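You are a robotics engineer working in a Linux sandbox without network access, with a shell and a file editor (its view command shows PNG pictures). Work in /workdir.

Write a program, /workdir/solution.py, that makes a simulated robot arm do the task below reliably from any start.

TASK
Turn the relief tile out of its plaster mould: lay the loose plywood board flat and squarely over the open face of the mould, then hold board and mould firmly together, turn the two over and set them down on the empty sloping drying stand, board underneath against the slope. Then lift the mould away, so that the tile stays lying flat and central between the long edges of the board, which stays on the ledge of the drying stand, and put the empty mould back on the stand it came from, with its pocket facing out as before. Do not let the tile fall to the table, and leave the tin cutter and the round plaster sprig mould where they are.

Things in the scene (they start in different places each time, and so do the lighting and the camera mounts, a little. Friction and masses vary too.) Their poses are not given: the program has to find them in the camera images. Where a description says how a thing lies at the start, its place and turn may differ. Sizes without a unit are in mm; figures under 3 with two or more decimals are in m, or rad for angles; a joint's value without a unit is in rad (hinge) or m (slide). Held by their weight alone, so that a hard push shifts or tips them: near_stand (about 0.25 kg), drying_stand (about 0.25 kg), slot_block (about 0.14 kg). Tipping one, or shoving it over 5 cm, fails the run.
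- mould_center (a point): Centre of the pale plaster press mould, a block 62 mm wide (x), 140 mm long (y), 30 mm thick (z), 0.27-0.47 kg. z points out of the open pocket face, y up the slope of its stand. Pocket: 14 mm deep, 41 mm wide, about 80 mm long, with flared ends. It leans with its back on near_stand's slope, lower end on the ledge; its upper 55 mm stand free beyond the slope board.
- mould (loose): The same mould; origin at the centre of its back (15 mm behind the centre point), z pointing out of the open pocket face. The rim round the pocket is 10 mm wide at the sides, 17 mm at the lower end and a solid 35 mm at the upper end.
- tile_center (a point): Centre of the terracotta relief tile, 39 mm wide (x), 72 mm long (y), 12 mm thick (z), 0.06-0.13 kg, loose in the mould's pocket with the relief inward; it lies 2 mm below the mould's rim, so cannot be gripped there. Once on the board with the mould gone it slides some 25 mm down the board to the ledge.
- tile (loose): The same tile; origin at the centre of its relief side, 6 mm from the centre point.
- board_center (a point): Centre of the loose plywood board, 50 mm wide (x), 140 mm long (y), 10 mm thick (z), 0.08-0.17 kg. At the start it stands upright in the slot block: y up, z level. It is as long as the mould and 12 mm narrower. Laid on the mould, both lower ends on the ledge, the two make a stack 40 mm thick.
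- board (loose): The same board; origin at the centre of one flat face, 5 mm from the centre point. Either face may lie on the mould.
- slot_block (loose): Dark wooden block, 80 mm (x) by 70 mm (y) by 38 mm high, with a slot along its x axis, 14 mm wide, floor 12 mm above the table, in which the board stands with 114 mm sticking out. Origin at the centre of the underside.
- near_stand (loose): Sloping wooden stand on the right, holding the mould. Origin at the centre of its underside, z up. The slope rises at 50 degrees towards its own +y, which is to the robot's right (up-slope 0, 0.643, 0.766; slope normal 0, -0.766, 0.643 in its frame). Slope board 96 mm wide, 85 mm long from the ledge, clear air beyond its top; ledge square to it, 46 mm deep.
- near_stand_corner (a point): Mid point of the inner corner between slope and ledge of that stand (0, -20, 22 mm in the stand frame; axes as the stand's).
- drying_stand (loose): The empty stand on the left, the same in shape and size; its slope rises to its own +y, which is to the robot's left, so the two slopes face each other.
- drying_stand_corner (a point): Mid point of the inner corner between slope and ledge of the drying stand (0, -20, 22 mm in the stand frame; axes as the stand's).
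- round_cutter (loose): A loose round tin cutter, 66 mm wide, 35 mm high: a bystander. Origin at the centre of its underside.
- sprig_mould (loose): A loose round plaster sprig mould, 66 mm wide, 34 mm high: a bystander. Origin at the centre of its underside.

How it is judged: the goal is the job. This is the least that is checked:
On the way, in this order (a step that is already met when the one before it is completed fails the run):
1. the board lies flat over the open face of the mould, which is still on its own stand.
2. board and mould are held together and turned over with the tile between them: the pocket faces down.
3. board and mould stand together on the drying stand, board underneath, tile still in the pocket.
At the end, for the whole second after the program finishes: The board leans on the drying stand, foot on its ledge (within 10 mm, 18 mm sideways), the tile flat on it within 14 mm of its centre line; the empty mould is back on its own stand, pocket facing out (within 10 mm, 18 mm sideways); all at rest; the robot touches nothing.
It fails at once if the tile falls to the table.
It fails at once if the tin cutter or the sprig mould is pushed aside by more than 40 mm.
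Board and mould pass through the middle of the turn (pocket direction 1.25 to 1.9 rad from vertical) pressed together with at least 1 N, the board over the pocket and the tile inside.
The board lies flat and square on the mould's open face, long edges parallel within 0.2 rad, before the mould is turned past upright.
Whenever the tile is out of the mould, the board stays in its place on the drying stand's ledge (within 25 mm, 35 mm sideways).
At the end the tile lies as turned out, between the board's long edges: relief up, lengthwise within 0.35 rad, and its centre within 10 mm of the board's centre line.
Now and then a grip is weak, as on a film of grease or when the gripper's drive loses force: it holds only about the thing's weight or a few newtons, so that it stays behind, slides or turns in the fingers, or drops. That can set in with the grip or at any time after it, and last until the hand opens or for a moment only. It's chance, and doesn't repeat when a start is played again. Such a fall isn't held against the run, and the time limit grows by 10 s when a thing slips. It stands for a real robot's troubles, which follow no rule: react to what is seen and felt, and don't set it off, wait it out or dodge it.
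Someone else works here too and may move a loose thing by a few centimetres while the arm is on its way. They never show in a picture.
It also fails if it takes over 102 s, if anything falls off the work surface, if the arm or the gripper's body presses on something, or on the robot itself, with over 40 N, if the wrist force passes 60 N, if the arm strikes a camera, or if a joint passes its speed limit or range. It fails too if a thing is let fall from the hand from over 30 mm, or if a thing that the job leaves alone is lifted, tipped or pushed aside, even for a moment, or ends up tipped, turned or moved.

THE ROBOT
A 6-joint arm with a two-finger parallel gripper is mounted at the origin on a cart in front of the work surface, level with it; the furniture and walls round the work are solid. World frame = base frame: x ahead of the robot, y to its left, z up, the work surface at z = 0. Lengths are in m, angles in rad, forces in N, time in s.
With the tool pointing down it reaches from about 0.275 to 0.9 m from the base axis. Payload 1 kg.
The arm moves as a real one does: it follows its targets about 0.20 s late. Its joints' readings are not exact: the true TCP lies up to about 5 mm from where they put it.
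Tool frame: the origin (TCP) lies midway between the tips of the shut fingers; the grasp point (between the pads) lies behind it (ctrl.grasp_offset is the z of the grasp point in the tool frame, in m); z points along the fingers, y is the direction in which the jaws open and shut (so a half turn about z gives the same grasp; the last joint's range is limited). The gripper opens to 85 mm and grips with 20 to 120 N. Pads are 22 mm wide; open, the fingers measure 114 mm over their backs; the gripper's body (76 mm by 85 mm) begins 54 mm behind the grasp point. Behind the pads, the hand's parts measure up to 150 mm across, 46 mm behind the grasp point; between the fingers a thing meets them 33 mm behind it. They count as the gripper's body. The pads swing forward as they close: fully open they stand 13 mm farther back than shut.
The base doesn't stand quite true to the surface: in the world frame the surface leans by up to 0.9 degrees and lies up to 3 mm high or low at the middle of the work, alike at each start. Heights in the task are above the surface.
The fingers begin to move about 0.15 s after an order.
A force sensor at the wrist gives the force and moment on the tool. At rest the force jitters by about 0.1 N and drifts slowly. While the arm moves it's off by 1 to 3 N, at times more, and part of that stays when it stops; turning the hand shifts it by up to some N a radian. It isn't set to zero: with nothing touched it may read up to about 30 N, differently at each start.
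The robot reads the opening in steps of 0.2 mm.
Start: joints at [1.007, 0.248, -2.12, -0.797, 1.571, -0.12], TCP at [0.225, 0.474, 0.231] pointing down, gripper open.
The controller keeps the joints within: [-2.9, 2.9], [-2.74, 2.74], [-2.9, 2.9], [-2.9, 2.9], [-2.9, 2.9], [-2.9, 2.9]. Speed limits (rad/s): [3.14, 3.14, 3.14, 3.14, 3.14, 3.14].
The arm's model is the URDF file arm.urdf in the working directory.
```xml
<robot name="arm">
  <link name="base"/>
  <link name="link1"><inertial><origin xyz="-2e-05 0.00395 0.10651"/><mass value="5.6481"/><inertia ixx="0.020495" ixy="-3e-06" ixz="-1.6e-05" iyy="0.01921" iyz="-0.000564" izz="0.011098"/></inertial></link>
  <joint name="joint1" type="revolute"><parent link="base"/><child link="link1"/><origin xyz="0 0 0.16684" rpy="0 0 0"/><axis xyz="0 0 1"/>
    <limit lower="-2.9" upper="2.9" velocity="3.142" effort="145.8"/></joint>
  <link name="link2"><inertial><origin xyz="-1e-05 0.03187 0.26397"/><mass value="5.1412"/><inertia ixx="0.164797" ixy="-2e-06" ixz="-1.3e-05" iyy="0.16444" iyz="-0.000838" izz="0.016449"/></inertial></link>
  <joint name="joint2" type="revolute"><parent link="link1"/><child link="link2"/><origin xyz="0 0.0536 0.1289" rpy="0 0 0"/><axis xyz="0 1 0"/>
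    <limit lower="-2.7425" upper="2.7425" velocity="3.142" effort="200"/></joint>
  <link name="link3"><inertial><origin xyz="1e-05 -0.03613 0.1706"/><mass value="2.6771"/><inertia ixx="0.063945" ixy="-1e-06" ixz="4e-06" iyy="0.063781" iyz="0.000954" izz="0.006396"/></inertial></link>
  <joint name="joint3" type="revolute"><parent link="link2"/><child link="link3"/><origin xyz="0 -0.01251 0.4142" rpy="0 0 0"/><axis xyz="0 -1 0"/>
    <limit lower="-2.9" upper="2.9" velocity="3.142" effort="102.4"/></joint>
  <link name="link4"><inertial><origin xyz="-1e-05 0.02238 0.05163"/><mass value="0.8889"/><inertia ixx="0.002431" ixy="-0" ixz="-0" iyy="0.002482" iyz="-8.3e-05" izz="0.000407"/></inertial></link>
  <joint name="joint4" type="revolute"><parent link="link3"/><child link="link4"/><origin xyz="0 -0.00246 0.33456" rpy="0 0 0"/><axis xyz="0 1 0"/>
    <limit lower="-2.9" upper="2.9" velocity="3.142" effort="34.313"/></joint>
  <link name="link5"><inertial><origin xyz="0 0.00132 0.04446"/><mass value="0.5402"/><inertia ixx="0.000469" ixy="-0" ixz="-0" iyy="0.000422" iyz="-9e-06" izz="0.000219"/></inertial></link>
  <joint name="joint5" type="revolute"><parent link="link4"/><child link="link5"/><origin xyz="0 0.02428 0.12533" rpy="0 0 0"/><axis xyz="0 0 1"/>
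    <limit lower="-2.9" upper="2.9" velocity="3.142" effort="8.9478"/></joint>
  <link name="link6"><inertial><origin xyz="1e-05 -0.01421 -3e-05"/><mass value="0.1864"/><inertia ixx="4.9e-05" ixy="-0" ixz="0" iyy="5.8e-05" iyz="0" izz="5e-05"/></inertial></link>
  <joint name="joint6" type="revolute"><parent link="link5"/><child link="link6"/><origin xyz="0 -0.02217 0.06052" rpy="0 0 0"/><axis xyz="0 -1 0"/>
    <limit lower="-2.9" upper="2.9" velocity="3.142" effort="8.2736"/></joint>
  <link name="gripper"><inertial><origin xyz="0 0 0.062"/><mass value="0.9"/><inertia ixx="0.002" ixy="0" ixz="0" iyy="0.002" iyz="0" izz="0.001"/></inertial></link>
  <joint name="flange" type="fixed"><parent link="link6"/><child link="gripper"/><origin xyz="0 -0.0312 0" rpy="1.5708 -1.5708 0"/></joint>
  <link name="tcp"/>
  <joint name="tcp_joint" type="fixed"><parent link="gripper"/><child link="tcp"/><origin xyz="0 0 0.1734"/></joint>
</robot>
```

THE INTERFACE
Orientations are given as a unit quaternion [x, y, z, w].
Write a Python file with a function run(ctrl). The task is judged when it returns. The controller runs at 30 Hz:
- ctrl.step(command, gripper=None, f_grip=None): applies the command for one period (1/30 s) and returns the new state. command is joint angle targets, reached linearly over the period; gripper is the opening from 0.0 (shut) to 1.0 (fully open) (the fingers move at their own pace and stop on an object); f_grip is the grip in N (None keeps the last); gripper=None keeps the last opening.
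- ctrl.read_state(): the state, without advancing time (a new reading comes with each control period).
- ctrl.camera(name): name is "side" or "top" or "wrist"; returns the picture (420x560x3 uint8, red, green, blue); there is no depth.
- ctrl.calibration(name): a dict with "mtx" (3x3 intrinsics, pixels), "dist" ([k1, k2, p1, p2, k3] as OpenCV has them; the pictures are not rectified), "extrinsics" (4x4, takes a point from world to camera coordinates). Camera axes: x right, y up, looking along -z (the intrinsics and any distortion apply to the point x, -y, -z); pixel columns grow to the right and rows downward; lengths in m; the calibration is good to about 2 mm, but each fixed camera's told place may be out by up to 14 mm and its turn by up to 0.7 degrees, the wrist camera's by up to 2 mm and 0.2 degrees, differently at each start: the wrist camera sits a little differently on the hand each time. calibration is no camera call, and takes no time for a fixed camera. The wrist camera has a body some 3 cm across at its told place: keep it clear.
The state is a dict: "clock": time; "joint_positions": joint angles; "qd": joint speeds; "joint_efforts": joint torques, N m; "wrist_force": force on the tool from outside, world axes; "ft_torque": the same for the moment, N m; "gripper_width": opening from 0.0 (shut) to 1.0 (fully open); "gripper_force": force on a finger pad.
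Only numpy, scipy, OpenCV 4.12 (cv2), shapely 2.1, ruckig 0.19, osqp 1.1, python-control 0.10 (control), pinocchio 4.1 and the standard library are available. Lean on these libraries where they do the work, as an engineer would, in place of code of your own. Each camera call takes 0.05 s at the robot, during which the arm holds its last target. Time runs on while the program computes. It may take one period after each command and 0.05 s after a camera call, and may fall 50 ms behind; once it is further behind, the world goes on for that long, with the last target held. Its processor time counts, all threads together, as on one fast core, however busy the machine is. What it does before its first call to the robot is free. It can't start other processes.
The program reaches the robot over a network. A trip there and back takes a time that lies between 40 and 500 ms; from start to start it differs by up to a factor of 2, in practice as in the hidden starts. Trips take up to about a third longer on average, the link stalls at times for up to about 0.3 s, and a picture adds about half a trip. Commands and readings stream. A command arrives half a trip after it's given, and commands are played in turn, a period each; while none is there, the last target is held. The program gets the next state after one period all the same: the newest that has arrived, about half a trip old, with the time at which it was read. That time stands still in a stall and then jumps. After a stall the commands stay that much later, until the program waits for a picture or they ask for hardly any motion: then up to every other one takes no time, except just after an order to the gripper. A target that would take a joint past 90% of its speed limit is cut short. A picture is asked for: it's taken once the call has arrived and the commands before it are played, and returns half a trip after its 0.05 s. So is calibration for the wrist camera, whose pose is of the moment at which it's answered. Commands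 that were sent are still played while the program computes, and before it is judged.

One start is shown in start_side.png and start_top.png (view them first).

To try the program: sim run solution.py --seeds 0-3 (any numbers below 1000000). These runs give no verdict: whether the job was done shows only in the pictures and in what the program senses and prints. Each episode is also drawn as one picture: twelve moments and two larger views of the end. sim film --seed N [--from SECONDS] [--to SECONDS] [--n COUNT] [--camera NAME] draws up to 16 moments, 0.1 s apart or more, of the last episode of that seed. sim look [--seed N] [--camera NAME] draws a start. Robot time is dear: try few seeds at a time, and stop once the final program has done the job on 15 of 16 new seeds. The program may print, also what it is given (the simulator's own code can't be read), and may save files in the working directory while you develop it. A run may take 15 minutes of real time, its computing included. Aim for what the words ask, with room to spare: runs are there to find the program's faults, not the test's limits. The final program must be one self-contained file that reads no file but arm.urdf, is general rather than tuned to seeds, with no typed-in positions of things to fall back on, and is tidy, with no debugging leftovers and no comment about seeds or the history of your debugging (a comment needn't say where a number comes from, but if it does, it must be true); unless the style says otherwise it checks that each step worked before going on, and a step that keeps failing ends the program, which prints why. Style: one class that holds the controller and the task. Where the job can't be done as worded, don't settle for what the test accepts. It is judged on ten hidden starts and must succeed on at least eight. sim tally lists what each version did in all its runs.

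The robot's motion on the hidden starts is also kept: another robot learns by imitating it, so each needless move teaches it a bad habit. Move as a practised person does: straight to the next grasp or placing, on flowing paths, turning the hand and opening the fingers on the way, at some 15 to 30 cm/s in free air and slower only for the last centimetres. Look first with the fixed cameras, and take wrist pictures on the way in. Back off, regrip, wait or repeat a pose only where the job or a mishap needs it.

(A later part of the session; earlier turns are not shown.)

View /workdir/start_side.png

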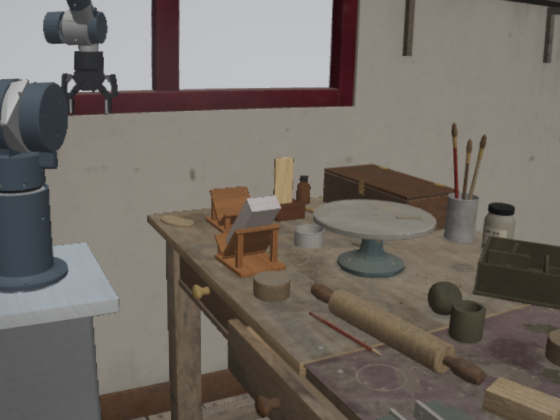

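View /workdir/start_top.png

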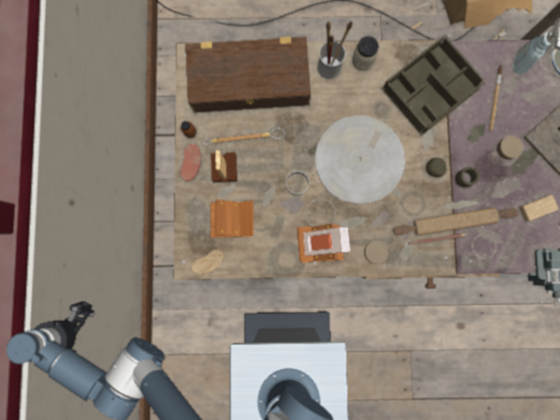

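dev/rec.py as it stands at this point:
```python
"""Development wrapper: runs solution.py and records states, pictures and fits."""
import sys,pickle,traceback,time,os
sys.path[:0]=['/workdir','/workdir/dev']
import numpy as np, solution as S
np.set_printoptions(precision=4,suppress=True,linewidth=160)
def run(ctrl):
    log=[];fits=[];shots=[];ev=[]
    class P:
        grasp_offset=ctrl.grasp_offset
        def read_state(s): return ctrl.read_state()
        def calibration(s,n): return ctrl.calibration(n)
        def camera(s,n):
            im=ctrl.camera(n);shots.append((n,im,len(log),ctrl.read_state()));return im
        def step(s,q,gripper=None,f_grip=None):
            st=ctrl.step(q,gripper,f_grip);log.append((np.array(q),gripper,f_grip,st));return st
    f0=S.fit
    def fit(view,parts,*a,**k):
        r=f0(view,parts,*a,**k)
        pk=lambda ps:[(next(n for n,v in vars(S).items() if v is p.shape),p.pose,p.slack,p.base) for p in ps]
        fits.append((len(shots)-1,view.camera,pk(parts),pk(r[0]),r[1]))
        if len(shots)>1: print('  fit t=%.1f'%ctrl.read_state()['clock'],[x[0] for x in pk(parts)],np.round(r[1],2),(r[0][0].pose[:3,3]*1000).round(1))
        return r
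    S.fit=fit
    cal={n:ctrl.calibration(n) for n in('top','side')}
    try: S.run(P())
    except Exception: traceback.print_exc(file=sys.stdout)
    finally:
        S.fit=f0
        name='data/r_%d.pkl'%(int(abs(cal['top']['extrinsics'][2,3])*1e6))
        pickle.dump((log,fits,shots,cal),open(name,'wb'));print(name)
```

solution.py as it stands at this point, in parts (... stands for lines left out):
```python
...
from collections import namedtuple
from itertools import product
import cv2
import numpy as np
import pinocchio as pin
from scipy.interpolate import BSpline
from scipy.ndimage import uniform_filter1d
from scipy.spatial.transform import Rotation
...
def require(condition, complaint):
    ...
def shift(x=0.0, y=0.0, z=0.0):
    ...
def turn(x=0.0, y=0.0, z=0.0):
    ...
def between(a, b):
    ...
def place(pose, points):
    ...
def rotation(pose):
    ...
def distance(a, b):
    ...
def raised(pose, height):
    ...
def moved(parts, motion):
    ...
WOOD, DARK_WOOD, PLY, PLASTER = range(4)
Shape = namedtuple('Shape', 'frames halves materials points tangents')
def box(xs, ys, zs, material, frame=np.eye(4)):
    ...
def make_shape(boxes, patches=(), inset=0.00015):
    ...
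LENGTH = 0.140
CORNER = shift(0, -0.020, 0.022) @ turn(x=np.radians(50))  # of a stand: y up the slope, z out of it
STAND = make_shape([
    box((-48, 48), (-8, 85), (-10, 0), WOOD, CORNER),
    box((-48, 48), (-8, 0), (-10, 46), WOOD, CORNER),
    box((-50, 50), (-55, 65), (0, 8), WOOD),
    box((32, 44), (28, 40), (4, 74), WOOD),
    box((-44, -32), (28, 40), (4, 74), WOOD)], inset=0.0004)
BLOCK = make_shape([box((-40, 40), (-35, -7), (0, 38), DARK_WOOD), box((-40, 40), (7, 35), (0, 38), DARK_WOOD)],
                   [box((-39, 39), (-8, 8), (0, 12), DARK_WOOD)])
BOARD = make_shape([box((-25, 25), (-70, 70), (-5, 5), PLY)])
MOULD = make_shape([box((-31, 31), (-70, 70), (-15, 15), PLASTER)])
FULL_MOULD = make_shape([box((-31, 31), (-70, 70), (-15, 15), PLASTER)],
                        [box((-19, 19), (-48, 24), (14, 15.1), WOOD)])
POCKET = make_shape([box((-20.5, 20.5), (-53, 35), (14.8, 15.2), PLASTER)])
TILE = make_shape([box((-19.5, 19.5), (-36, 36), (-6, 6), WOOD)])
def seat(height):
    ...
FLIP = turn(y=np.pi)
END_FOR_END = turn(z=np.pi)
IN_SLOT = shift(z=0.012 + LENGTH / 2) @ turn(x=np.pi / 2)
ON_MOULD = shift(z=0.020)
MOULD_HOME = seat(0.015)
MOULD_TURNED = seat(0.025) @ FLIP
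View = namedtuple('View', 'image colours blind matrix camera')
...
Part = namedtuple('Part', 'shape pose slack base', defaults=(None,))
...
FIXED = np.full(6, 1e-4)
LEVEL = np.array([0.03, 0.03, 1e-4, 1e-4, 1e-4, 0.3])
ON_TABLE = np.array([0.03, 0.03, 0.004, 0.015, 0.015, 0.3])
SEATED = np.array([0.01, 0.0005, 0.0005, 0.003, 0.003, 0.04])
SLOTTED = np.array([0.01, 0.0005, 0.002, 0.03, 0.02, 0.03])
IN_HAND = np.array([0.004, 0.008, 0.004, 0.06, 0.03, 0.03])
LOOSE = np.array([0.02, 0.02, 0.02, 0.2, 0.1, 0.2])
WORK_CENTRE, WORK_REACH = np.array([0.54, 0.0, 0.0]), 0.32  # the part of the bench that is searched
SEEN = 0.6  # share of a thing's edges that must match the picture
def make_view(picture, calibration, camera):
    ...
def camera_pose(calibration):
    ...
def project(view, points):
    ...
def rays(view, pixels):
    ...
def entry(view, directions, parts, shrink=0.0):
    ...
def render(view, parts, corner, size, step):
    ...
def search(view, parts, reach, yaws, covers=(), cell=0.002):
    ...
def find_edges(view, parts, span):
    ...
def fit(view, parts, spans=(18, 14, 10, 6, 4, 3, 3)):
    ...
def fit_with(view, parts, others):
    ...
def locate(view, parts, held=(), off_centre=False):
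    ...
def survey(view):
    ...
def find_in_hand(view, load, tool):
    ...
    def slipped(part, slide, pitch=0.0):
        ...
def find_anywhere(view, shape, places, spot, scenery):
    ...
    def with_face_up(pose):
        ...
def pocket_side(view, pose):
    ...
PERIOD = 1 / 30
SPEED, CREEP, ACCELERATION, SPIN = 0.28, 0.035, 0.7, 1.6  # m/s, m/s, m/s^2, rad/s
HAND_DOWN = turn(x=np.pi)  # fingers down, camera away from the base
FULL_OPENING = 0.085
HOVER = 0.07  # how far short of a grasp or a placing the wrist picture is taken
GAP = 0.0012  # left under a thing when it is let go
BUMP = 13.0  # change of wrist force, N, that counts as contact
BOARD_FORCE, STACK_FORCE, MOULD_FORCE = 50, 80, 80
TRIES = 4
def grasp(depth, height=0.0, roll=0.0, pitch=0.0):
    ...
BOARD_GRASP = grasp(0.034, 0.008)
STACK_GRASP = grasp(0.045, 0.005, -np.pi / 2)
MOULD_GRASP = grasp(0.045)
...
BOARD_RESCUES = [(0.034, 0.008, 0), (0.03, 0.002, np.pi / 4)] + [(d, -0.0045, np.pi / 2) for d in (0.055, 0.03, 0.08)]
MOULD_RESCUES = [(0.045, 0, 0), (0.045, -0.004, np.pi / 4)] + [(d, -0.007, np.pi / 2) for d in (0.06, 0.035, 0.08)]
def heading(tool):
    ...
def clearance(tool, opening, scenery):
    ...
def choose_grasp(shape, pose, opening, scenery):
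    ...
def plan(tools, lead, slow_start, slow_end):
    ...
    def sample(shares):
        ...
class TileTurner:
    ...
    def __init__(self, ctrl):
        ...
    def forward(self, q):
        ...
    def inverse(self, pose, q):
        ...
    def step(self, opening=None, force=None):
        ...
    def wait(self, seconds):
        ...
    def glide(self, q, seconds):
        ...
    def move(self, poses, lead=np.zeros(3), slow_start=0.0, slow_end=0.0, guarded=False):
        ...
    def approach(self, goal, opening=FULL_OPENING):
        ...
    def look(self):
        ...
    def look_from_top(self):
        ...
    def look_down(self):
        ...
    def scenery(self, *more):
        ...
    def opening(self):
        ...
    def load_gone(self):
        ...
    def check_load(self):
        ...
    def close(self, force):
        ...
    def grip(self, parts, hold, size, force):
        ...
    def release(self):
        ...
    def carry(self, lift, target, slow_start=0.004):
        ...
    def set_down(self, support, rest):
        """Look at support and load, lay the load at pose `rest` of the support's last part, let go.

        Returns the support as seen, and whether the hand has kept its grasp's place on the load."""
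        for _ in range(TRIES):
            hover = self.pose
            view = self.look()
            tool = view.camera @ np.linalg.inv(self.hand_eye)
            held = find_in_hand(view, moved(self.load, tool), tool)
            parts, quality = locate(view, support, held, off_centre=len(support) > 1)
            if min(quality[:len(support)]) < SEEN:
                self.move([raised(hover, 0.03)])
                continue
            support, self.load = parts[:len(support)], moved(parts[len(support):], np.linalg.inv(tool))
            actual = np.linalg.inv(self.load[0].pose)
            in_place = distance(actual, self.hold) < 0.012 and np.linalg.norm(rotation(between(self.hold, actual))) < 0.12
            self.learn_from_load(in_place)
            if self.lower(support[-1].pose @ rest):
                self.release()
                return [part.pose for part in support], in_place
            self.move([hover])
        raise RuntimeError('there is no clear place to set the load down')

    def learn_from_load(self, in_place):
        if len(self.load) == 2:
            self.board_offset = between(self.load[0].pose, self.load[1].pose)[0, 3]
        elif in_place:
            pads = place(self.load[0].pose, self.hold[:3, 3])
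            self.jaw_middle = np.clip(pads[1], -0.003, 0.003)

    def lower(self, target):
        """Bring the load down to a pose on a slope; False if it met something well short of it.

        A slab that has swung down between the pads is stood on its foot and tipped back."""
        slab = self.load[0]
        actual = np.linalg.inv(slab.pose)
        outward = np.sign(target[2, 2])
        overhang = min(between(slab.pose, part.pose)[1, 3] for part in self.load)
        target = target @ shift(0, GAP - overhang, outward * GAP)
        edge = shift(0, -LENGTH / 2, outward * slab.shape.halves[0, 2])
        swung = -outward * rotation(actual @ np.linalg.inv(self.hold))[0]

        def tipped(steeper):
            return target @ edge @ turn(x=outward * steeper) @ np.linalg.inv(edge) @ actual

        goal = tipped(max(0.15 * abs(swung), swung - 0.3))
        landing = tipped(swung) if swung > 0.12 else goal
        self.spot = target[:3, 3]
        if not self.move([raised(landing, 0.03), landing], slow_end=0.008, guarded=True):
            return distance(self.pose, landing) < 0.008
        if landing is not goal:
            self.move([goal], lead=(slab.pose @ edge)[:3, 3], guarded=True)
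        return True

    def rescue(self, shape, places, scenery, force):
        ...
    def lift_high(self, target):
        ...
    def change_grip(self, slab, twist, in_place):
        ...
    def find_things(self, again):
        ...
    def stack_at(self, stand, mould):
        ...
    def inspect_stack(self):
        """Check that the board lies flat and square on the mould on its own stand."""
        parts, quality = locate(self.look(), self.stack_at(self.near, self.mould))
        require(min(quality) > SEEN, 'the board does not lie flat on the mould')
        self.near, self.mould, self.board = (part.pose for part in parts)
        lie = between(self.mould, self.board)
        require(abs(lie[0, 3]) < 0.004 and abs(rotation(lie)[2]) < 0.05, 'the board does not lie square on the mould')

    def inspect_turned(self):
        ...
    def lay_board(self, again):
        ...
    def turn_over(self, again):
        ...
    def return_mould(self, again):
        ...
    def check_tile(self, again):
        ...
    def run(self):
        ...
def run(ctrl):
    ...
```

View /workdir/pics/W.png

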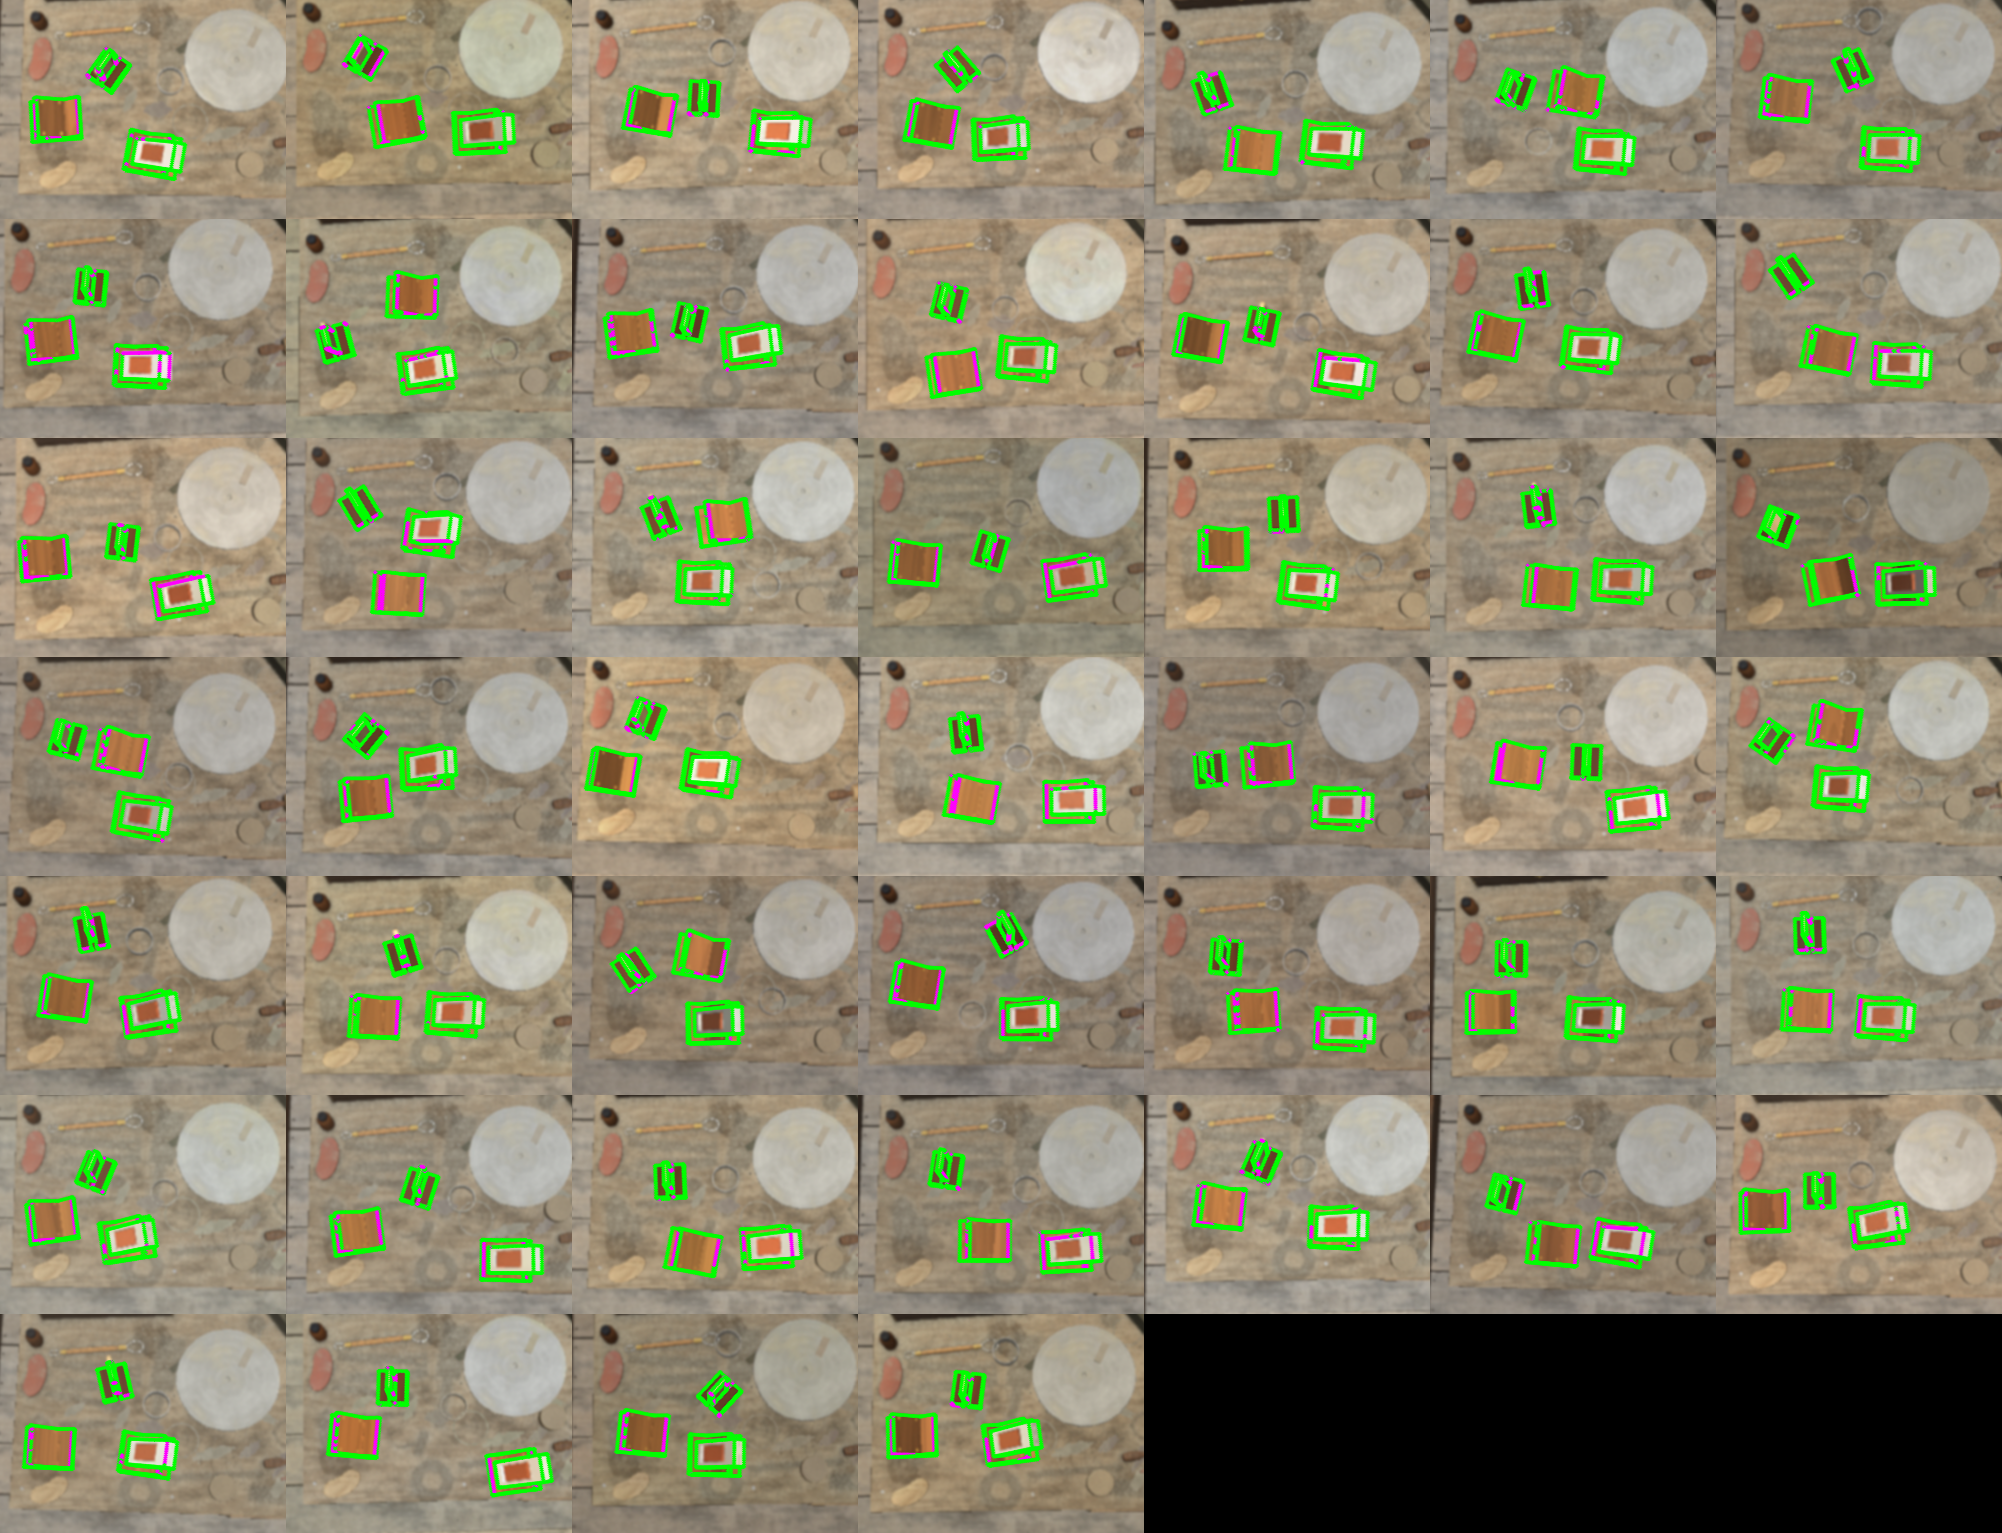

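```bash
cd /workdir; cat > dev/rec.py <<'E'
"""Development wrapper: runs solution.py, records states, pictures and fits; can loosen a grip to test recovery."""
import sys,pickle,traceback,json
sys.path[:0]=['/workdir','/workdir/dev']
import numpy as np, importlib, solution as S
importlib.reload(S)
np.set_printoptions(precision=4,suppress=True,linewidth=160)
def run(ctrl):
    log=[];fits=[];shots=[]
    cal={n:ctrl.calibration(n) for n in('top','side')}
    key=str(int(abs(cal['top']['extrinsics'][2,3])*1e6))
    q=json.load(open('dev/faults.json'));fault=q.pop(0) if q else None;json.dump(q,open('dev/faults.json','w'))
    print('fault',fault)
    G=dict(n=0,t=0,had=False,on=False)
    class P:
        grasp_offset=ctrl.grasp_offset
        def read_state(s): return ctrl.read_state()
        def calibration(s,n): return ctrl.calibration(n)
        def camera(s,n):
            im=ctrl.camera(n);shots.append((n,im,len(log),ctrl.read_state()));return im
        def step(s,q,gripper=None,f_grip=None):
            has=bool(T.load)
            if has and not G['had']: G['n']+=1;G['t']=0
            G['had']=has;G['t']+=1
            if fault and has and G['n']==fault[0]:
                if G['t']==fault[1]: gripper=(T.clamped+fault[3]/1000)/.085
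                if G['t']==fault[1]+fault[2]: gripper=0.
            st=ctrl.step(q,gripper,f_grip);log.append((np.array(q),gripper,f_grip,st));return st
    f0=S.fit;w0=S.fit_with
    pk=lambda ps:[(next(n for n,v in vars(S).items() if v is p.shape),p.pose,p.slack,p.base) for p in ps]
    def fit(view,parts,*a,**k):
        r=f0(view,parts,*a,**k);fits.append((len(shots)-1,view.camera,pk(parts),pk(r[0]),r[1]));return r
    def fit_with(view,parts,o):
        r=w0(view,parts,o);p=r[0]
        if parts[0].slack is not S.LOOSE: print('  %d t=%.1f'%(len(shots)-1,ctrl.read_state()['clock']),[x[0] for x in pk(p)],np.round(r[1],2),(p[0].pose[:3,3]*1000).round(1),(S.between(p[-2].pose,p[-1].pose)[:3,3]*1000).round(1))
        return r
    S.fit=fit;S.fit_with=fit_with
    try:
        T=S.TileTurner(P());T.run();print('jaw %.1f offset %.1f'%(T.jaw_middle*1000,T.board_offset*1000))
    except Exception: traceback.print_exc(file=sys.stdout)
    finally:
        S.fit=f0;S.fit_with=w0
        pickle.dump((log,fits,shots,cal),open(f'data/r_{key}.pkl','wb'));print(f'data/r_{key}.pkl')
E
echo '[]' > dev/faults.json; sim run dev/rec.py --seeds 15,20,43,8
```

```text
seed 15: ran (29.52 s, 0.56 s of it while the program computed)
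  peaks (forces smoothed over 0.04 s; joint_speed as a share of its limit): {'wrist_N': 7.09, 'joint_speed': 0.51}
  printed:
    fault None
      1 t=4.1 ['BLOCK', 'BOARD'] [0.92 0.96] [629.6 174.2   1.7] [ 4.1 -0.5 82.1]
      2 t=8.8 ['STAND', 'FULL_MOULD', 'BOARD'] [0.95 1.   0.99] [563.8   2.9   3.5] [-0.3 45.  72.5]
      3 t=12.7 ['STAND', 'MOULD', 'BOARD'] [0.85 1.   1.  ] [565.1   2.2   4.5] [-0.7  0.  19.7]
      4 t=16.9 ['STAND', 'MOULD', 'BOARD'] [0.92 0.9  0.99] [420.4  79.6   2.3] [-1.5  1.8 18.6]
      5 t=20.6 ['STAND', 'MOULD'] [0.77 0.99] [421.7  79.8   1.8] [ 1.5  5.8 91.8]
      6 t=24.8 ['STAND', 'MOULD'] [0.95 0.98] [565.8   3.2   4.2] [  0.4  13.  154.3]
      7 t=27.7 ['STAND', 'MOULD'] [0.67 0.97] [565.5   2.7   4.3] [-0.4 13.5 85.3]
      8 t=28.1 ['STAND', 'BOARD', 'TILE'] [0.87 0.91 0.91] [420.   83.4   1.7] [  1.2 -34.   11. ]
    Done: the tile lies +1.2 mm and +0.00 rad off the centre line.
    jaw -0.5 offset -1.5
    data/r_1323810.pkl
seed 20: ran (29.2 s, 0.51 s of it while the program computed)
  peaks (forces smoothed over 0.04 s; joint_speed as a share of its limit): {'wrist_N': 6.63, 'joint_speed': 0.51}; upsets: ['drying_stand was moved 26 mm at 3.7 s']
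  printed:
    fault None
      1 t=4.3 ['BLOCK', 'BOARD'] [0.96 0.96] [585.9 185.3   0.6] [ 0.9 -0.  82.1]
      2 t=9.2 ['STAND', 'FULL_MOULD', 'BOARD'] [0.96 1.   0.99] [ 434.5 -115.3    2. ] [ 3.9 60.  56.6]
      3 t=12.8 ['STAND', 'MOULD', 'BOARD'] [0.79 0.76 1.  ] [ 436.3 -117.6    1.2] [-0.8  0.  19.8]
      4 t=17.0 ['STAND', 'MOULD', 'BOARD'] [0.82 0.97 0.95] [431.5  70.5   2.7] [-2.   3.1 19.9]
      5 t=20.5 ['STAND', 'MOULD'] [0.7 1. ] [430.2  70.6   1.8] [ 1.4  6.  91.8]
      6 t=24.7 ['STAND', 'MOULD'] [0.97 0.99] [ 435.7 -115.5    2.2] [ -0.5  13.1 153.9]
      7 t=27.5 ['STAND', 'MOULD'] [0.88 0.99] [ 435.  -116.6    2.4] [-1.6 13.5 85.3]
      8 t=27.8 ['STAND', 'BOARD', 'TILE'] [0.96 0.89 0.91] [425.4  57.1   1.8] [  2.1 -34.   11. ]
    Done: the tile lies +2.1 mm and +0.00 rad off the centre line.
    jaw 1.2 offset -2.0
    data/r_1362368.pkl
seed 43: ran (30.23 s, 0.88 s of it while the program computed)
  peaks (forces smoothed over 0.04 s; joint_speed as a share of its limit): {'wrist_N': 6.83, 'joint_speed': 0.51}
  printed:
    fault None
      1 t=4.5 ['BLOCK', 'BOARD'] [0.89 0.95] [613.1  87.5   0.4] [ 0.4 -0.3 82.1]
      2 t=9.2 ['STAND', 'FULL_MOULD', 'BOARD'] [0.97 1.   0.98] [ 394.1 -203.9    0.6] [-1.6 48.5 74. ]
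      3 t=12.8 ['STAND', 'MOULD', 'BOARD'] [0.9 1.  1. ] [ 398.3 -203.3    0.4] [-2.3  0.1 19.8]
      4 t=17.7 ['STAND', 'MOULD', 'BOARD'] [0.96 1.   1.  ] [500.1 182.4   3.7] [-3.7  3.3 19.5]
      5 t=21.1 ['STAND', 'MOULD'] [0.78 1.  ] [496.9 183.4   3.2] [ 2.6  5.8 91.8]
      6 t=25.8 ['STAND', 'MOULD'] [0.9 1. ] [ 394.6 -202.5   -0.3] [ -2.7  13.1 156.1]
      7 t=28.6 ['STAND', 'MOULD'] [0.87 0.96] [ 394.6 -202.9    0.1] [-0.1 13.6 85.1]
      8 t=28.8 ['STAND', 'BOARD', 'TILE'] [0.88 0.92 0.89] [492.6 189.    3.1] [  0.9 -34.   11. ]
    Done: the tile lies +0.9 mm and +0.00 rad off the centre line.
    jaw 1.3 offset -3.7
    data/r_1360751.pkl
seed 8: ran (27.71 s, 0.79 s of it while the program computed)
  peaks (forces smoothed over 0.04 s; joint_speed as a share of its limit): {'wrist_N': 5.72, 'joint_speed': 0.51}
  printed:
    fault None
      1 t=4.0 ['BLOCK', 'BOARD'] [0.98 0.97] [506.5 224.4  -0. ] [-9.6 -0.6 82. ]
      2 t=8.3 ['STAND', 'FULL_MOULD', 'BOARD'] [0.86 0.98 0.94] [431.4   4.9   2.3] [ 1.6 56.  61.9]
      3 t=12.1 ['STAND', 'MOULD', 'BOARD'] [0.89 0.76 1.  ] [432.9   3.5   1.5] [-1.1  0.  19.8]
      4 t=15.9 ['STAND', 'MOULD', 'BOARD'] [0.89 0.91 1.  ] [619.6  27.4   4.7] [-2.2  2.8 19.2]
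      5 t=19.4 ['STAND', 'MOULD'] [0.78 1.  ] [619.3  29.    3.1] [ 2.6  5.8 91.8]
      6 t=23.3 ['STAND', 'MOULD'] [0.93 0.99] [431.4   6.8   1.8] [ -1.4  16.2 156.5]
      7 t=26.0 ['STAND', 'MOULD'] [0.87 0.99] [432.4   5.5   2.4] [ 0.9 13.7 85.1]
      8 t=26.3 ['STAND', 'BOARD', 'TILE'] [0.85 0.97 0.89] [617.5  18.3   3. ] [  0.9 -34.   11. ]
    Done: the tile lies +0.9 mm and +0.01 rad off the centre line.
    jaw 0.6 offset -2.2
    data/r_1342123.pkl
seed 8 drawn, picture: /workdir/pics/film_18_8.png
seed 15 drawn, picture: /workdir/pics/film_18_15.png
seed 20 drawn, picture: /workdir/pics/film_18_20.png
seed 43 drawn, picture: /workdir/pics/film_18_43.png
4 run
```

```bash
cd /workdir; python - <<'E'
s=open('dev/task.py').read()
s=s.replace('''            self.learn_from_load(in_place)
''','''            if in_place and len(self.load) == 1:
                self.jaw_middle = np.clip(place(self.load[0].pose, self.hold[:3, 3])[1], -0.003, 0.003)
''')
a=s.index("    def learn_from_load");b=s.index("    def lower(")
s=s[:a]+s[b:]
s=s.replace('''        require(abs(lie[0, 3]) < 0.004 and''','''        self.board_offset = lie[0, 3]
        require(abs(lie[0, 3]) < 0.004 and''')
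open('dev/task.py','w').write(s)
s=open('dev/rec.py').read()
s=s.replace("q=json.load(open('dev/faults.json'));fault=q.pop(0) if q else None;json.dump(q,open('dev/faults.json','w'))","fault=json.load(open('dev/faults.json')).get(key)")
open('dev/rec.py','w').write(s)
E
cat dev/vision.py dev/task.py > solution.py
echo '{"1331520":[1,38,10,2],"1334220":[1,1,14,2],"1359910":[2,1,22,2],"1360653":[3,45,10,2]}' > dev/faults.json;  sim run dev/rec.py --seeds 0-3
```

```text
seed 0: ran (26.58 s, 1.71 s of it while the program computed)
  peaks (forces smoothed over 0.04 s; joint_speed as a share of its limit): {'wrist_N': 28.02, 'joint_speed': 0.63}
  printed:
    fault [1, 38, 10, 2]
      1 t=5.0 ['BLOCK', 'BOARD'] [0.98 0.76] [636.7 100.2  -0.2] [11.4  0.1 82.1]
    9.1 s, lay_board: the load has slipped out of the fingers.
      4 t=20.5 ['STAND', 'FULL_MOULD', 'BOARD'] [0.34 0.14 0.85] [ 374.4 -107.5   -0.5] [-10.  -22.  159.8]
      5 t=21.8 ['STAND', 'FULL_MOULD', 'BOARD'] [0.16 0.36 0.95] [367.7 -75.1  -0.7] [-55.1  23.9 149.5]
      6 t=23.1 ['STAND', 'FULL_MOULD', 'BOARD'] [0.27 0.35 0.94] [424.8 -84.   -0. ] [ 53.3  57.2 155.6]
      7 t=24.5 ['STAND', 'FULL_MOULD', 'BOARD'] [0.   0.34 0.92] [436.8 -58.3  -0. ] [-12.6  88.9 164.7]
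    25.1 s, lay_board: there is no clear place to set the load down.
    Stopping: the job is not done.
    jaw 0.0 offset 0.0
    data/r_1331520.pkl
seed 1: ran (36.84 s, 1.46 s of it while the program computed)
  peaks (forces smoothed over 0.04 s; joint_speed as a share of its limit): {'wrist_N': 6.67, 'joint_speed': 0.51}
  printed:
    fault [1, 1, 14, 2]
      1 t=4.9 ['BLOCK', 'BOARD'] [0.83 0.98] [645.4 141.5   0.9] [10.5 -0.2 82.1]
    7.8 s, lay_board: the load has slipped out of the fingers.
      4 t=16.7 ['STAND', 'FULL_MOULD', 'BOARD'] [0.94 1.   0.99] [ 452.9 -129.3    0.8] [ 9.  39.4 80.9]
      5 t=20.3 ['STAND', 'MOULD', 'BOARD'] [0.73 0.76 1.  ] [ 453.  -131.3    2. ] [ 1.3  0.1 19.8]
      6 t=24.6 ['STAND', 'MOULD', 'BOARD'] [0.93 1.   1.  ] [485.2  65.6   2.2] [ 0.1  2.9 19.7]
      7 t=28.3 ['STAND', 'MOULD'] [0.77 1.  ] [486.5  67.    0.8] [ 1.4  5.8 91.8]
      8 t=32.3 ['STAND', 'MOULD'] [0.97 1.  ] [ 454.1 -129.2    2.4] [  1.4  14.  154.6]
      9 t=35.1 ['STAND', 'MOULD'] [0.84 0.96] [ 453.6 -130.4    2.7] [-0.5 13.7 85.3]
      10 t=35.4 ['STAND', 'BOARD', 'TILE'] [0.97 0.91 0.91] [473.8  82.1   0.7] [  1.7 -34.   11. ]
    Done: the tile lies +1.7 mm and +0.00 rad off the centre line.
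    jaw -0.1 offset 1.3
    data/r_1334220.pkl
seed 2: ran (38.08 s, 1.05 s of it while the program computed)
  peaks (forces smoothed over 0.04 s; joint_speed as a share of its limit): {'wrist_N': 8.32, 'joint_speed': 0.51}; upsets: ['drying_stand was moved 19 mm at 5.8 s']
  printed:
    fault [2, 1, 22, 2]
      1 t=4.9 ['BLOCK', 'BOARD'] [0.96 0.77] [549.6  27.9  -1.7] [ 3.8  0.  82. ]
      2 t=9.4 ['STAND', 'FULL_MOULD', 'BOARD'] [0.86 1.   1.  ] [ 455.9 -145.5    2.9] [-9.6 49.  68.6]
      3 t=13.1 ['STAND', 'MOULD', 'BOARD'] [0.87 0.76 1.  ] [ 456.4 -148.4    0.3] [-0.6  0.1 20. ]
    15.7 s, turn_over: the load has slipped out of the fingers.
      4 t=17.5 ['STAND', 'MOULD'] [0.53 0.  ] [561.5 103.4   0.1] [-0.   5.8 91.7]
      4 t=17.6 ['STAND', 'MOULD', 'BOARD'] [0.94 0.96 0.92] [ 455.9 -148.1   -0.5] [-0.4 -0.1 20.1]
      5 t=19.6 ['STAND', 'MOULD', 'BOARD'] [0.93 0.8  1.  ] [ 455.5 -146.6    0.1] [-0.5 -0.  20. ]
      6 t=24.9 ['STAND', 'MOULD', 'BOARD'] [0.93 0.93 1.  ] [538.3 147.4   4.3] [-1.5  2.2 19.5]
      7 t=28.7 ['STAND', 'MOULD'] [0.78 0.99] [538.4 150.5   0.9] [ 1.6  5.8 91.7]
      8 t=33.4 ['STAND', 'MOULD'] [0.92 0.99] [ 453.  -141.4    2. ] [ -2.9  17.2 154.6]
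      9 t=36.3 ['STAND', 'MOULD'] [0.78 0.97] [ 452.6 -142.8    2.6] [ 0.  13.7 85.3]
      10 t=36.7 ['STAND', 'BOARD', 'TILE'] [0.87 0.95 0.95] [547.8 154.9   0.8] [  1.2 -34.   11. ]
    Done: the tile lies +1.2 mm and +0.01 rad off the centre line.
    jaw 1.4 offset -0.5
    data/r_1359910.pkl
seed 3: ran (30.22 s, 2.51 s of it while the program computed)
  peaks (forces smoothed over 0.04 s; joint_speed as a share of its limit): {'wrist_N': 6.94, 'joint_speed': 0.51}; upsets: ['drying_stand was moved 25 mm at 2.4 s']
  printed:
    fault [3, 45, 10, 2]
      1 t=4.3 ['BLOCK', 'BOARD'] [0.98 0.96] [624.7 113.5   1.2] [ 7.6 -0.4 82.1]
      2 t=8.6 ['STAND', 'FULL_MOULD', 'BOARD'] [0.81 1.   1.  ] [448.7  12.6   2.5] [ 0.1 57.6 58.8]
      3 t=12.3 ['STAND', 'MOULD', 'BOARD'] [0.85 0.85 1.  ] [451.   11.4   1.3] [-0.   0.1 19.9]
      4 t=16.6 ['STAND', 'MOULD', 'BOARD'] [0.79 0.95 1.  ] [479.2 196.    4. ] [-1.1  1.3 19.8]
      5 t=20.2 ['STAND', 'MOULD'] [0.79 1.  ] [478.1 196.7   2.6] [ 1.9  5.7 91.9]
    23.7 s, return_mould: the load has slipped out of the fingers.
    25.7 s, return_mould: it is nowhere to be seen.
    26.9 s, return_mould: it is nowhere to be seen.
    28.2 s, return_mould: it is nowhere to be seen.
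    Stopping: the job is not done.
    jaw 1.1 offset -0.0
    data/r_1360653.pkl
seed 0 drawn, picture: /workdir/pics/film_22_0.png
seed 1 drawn, picture: /workdir/pics/film_22_1.png
seed 2 drawn, picture: /workdir/pics/film_22_2.png
seed 3 drawn, picture: /workdir/pics/film_22_3.png
4 run
```

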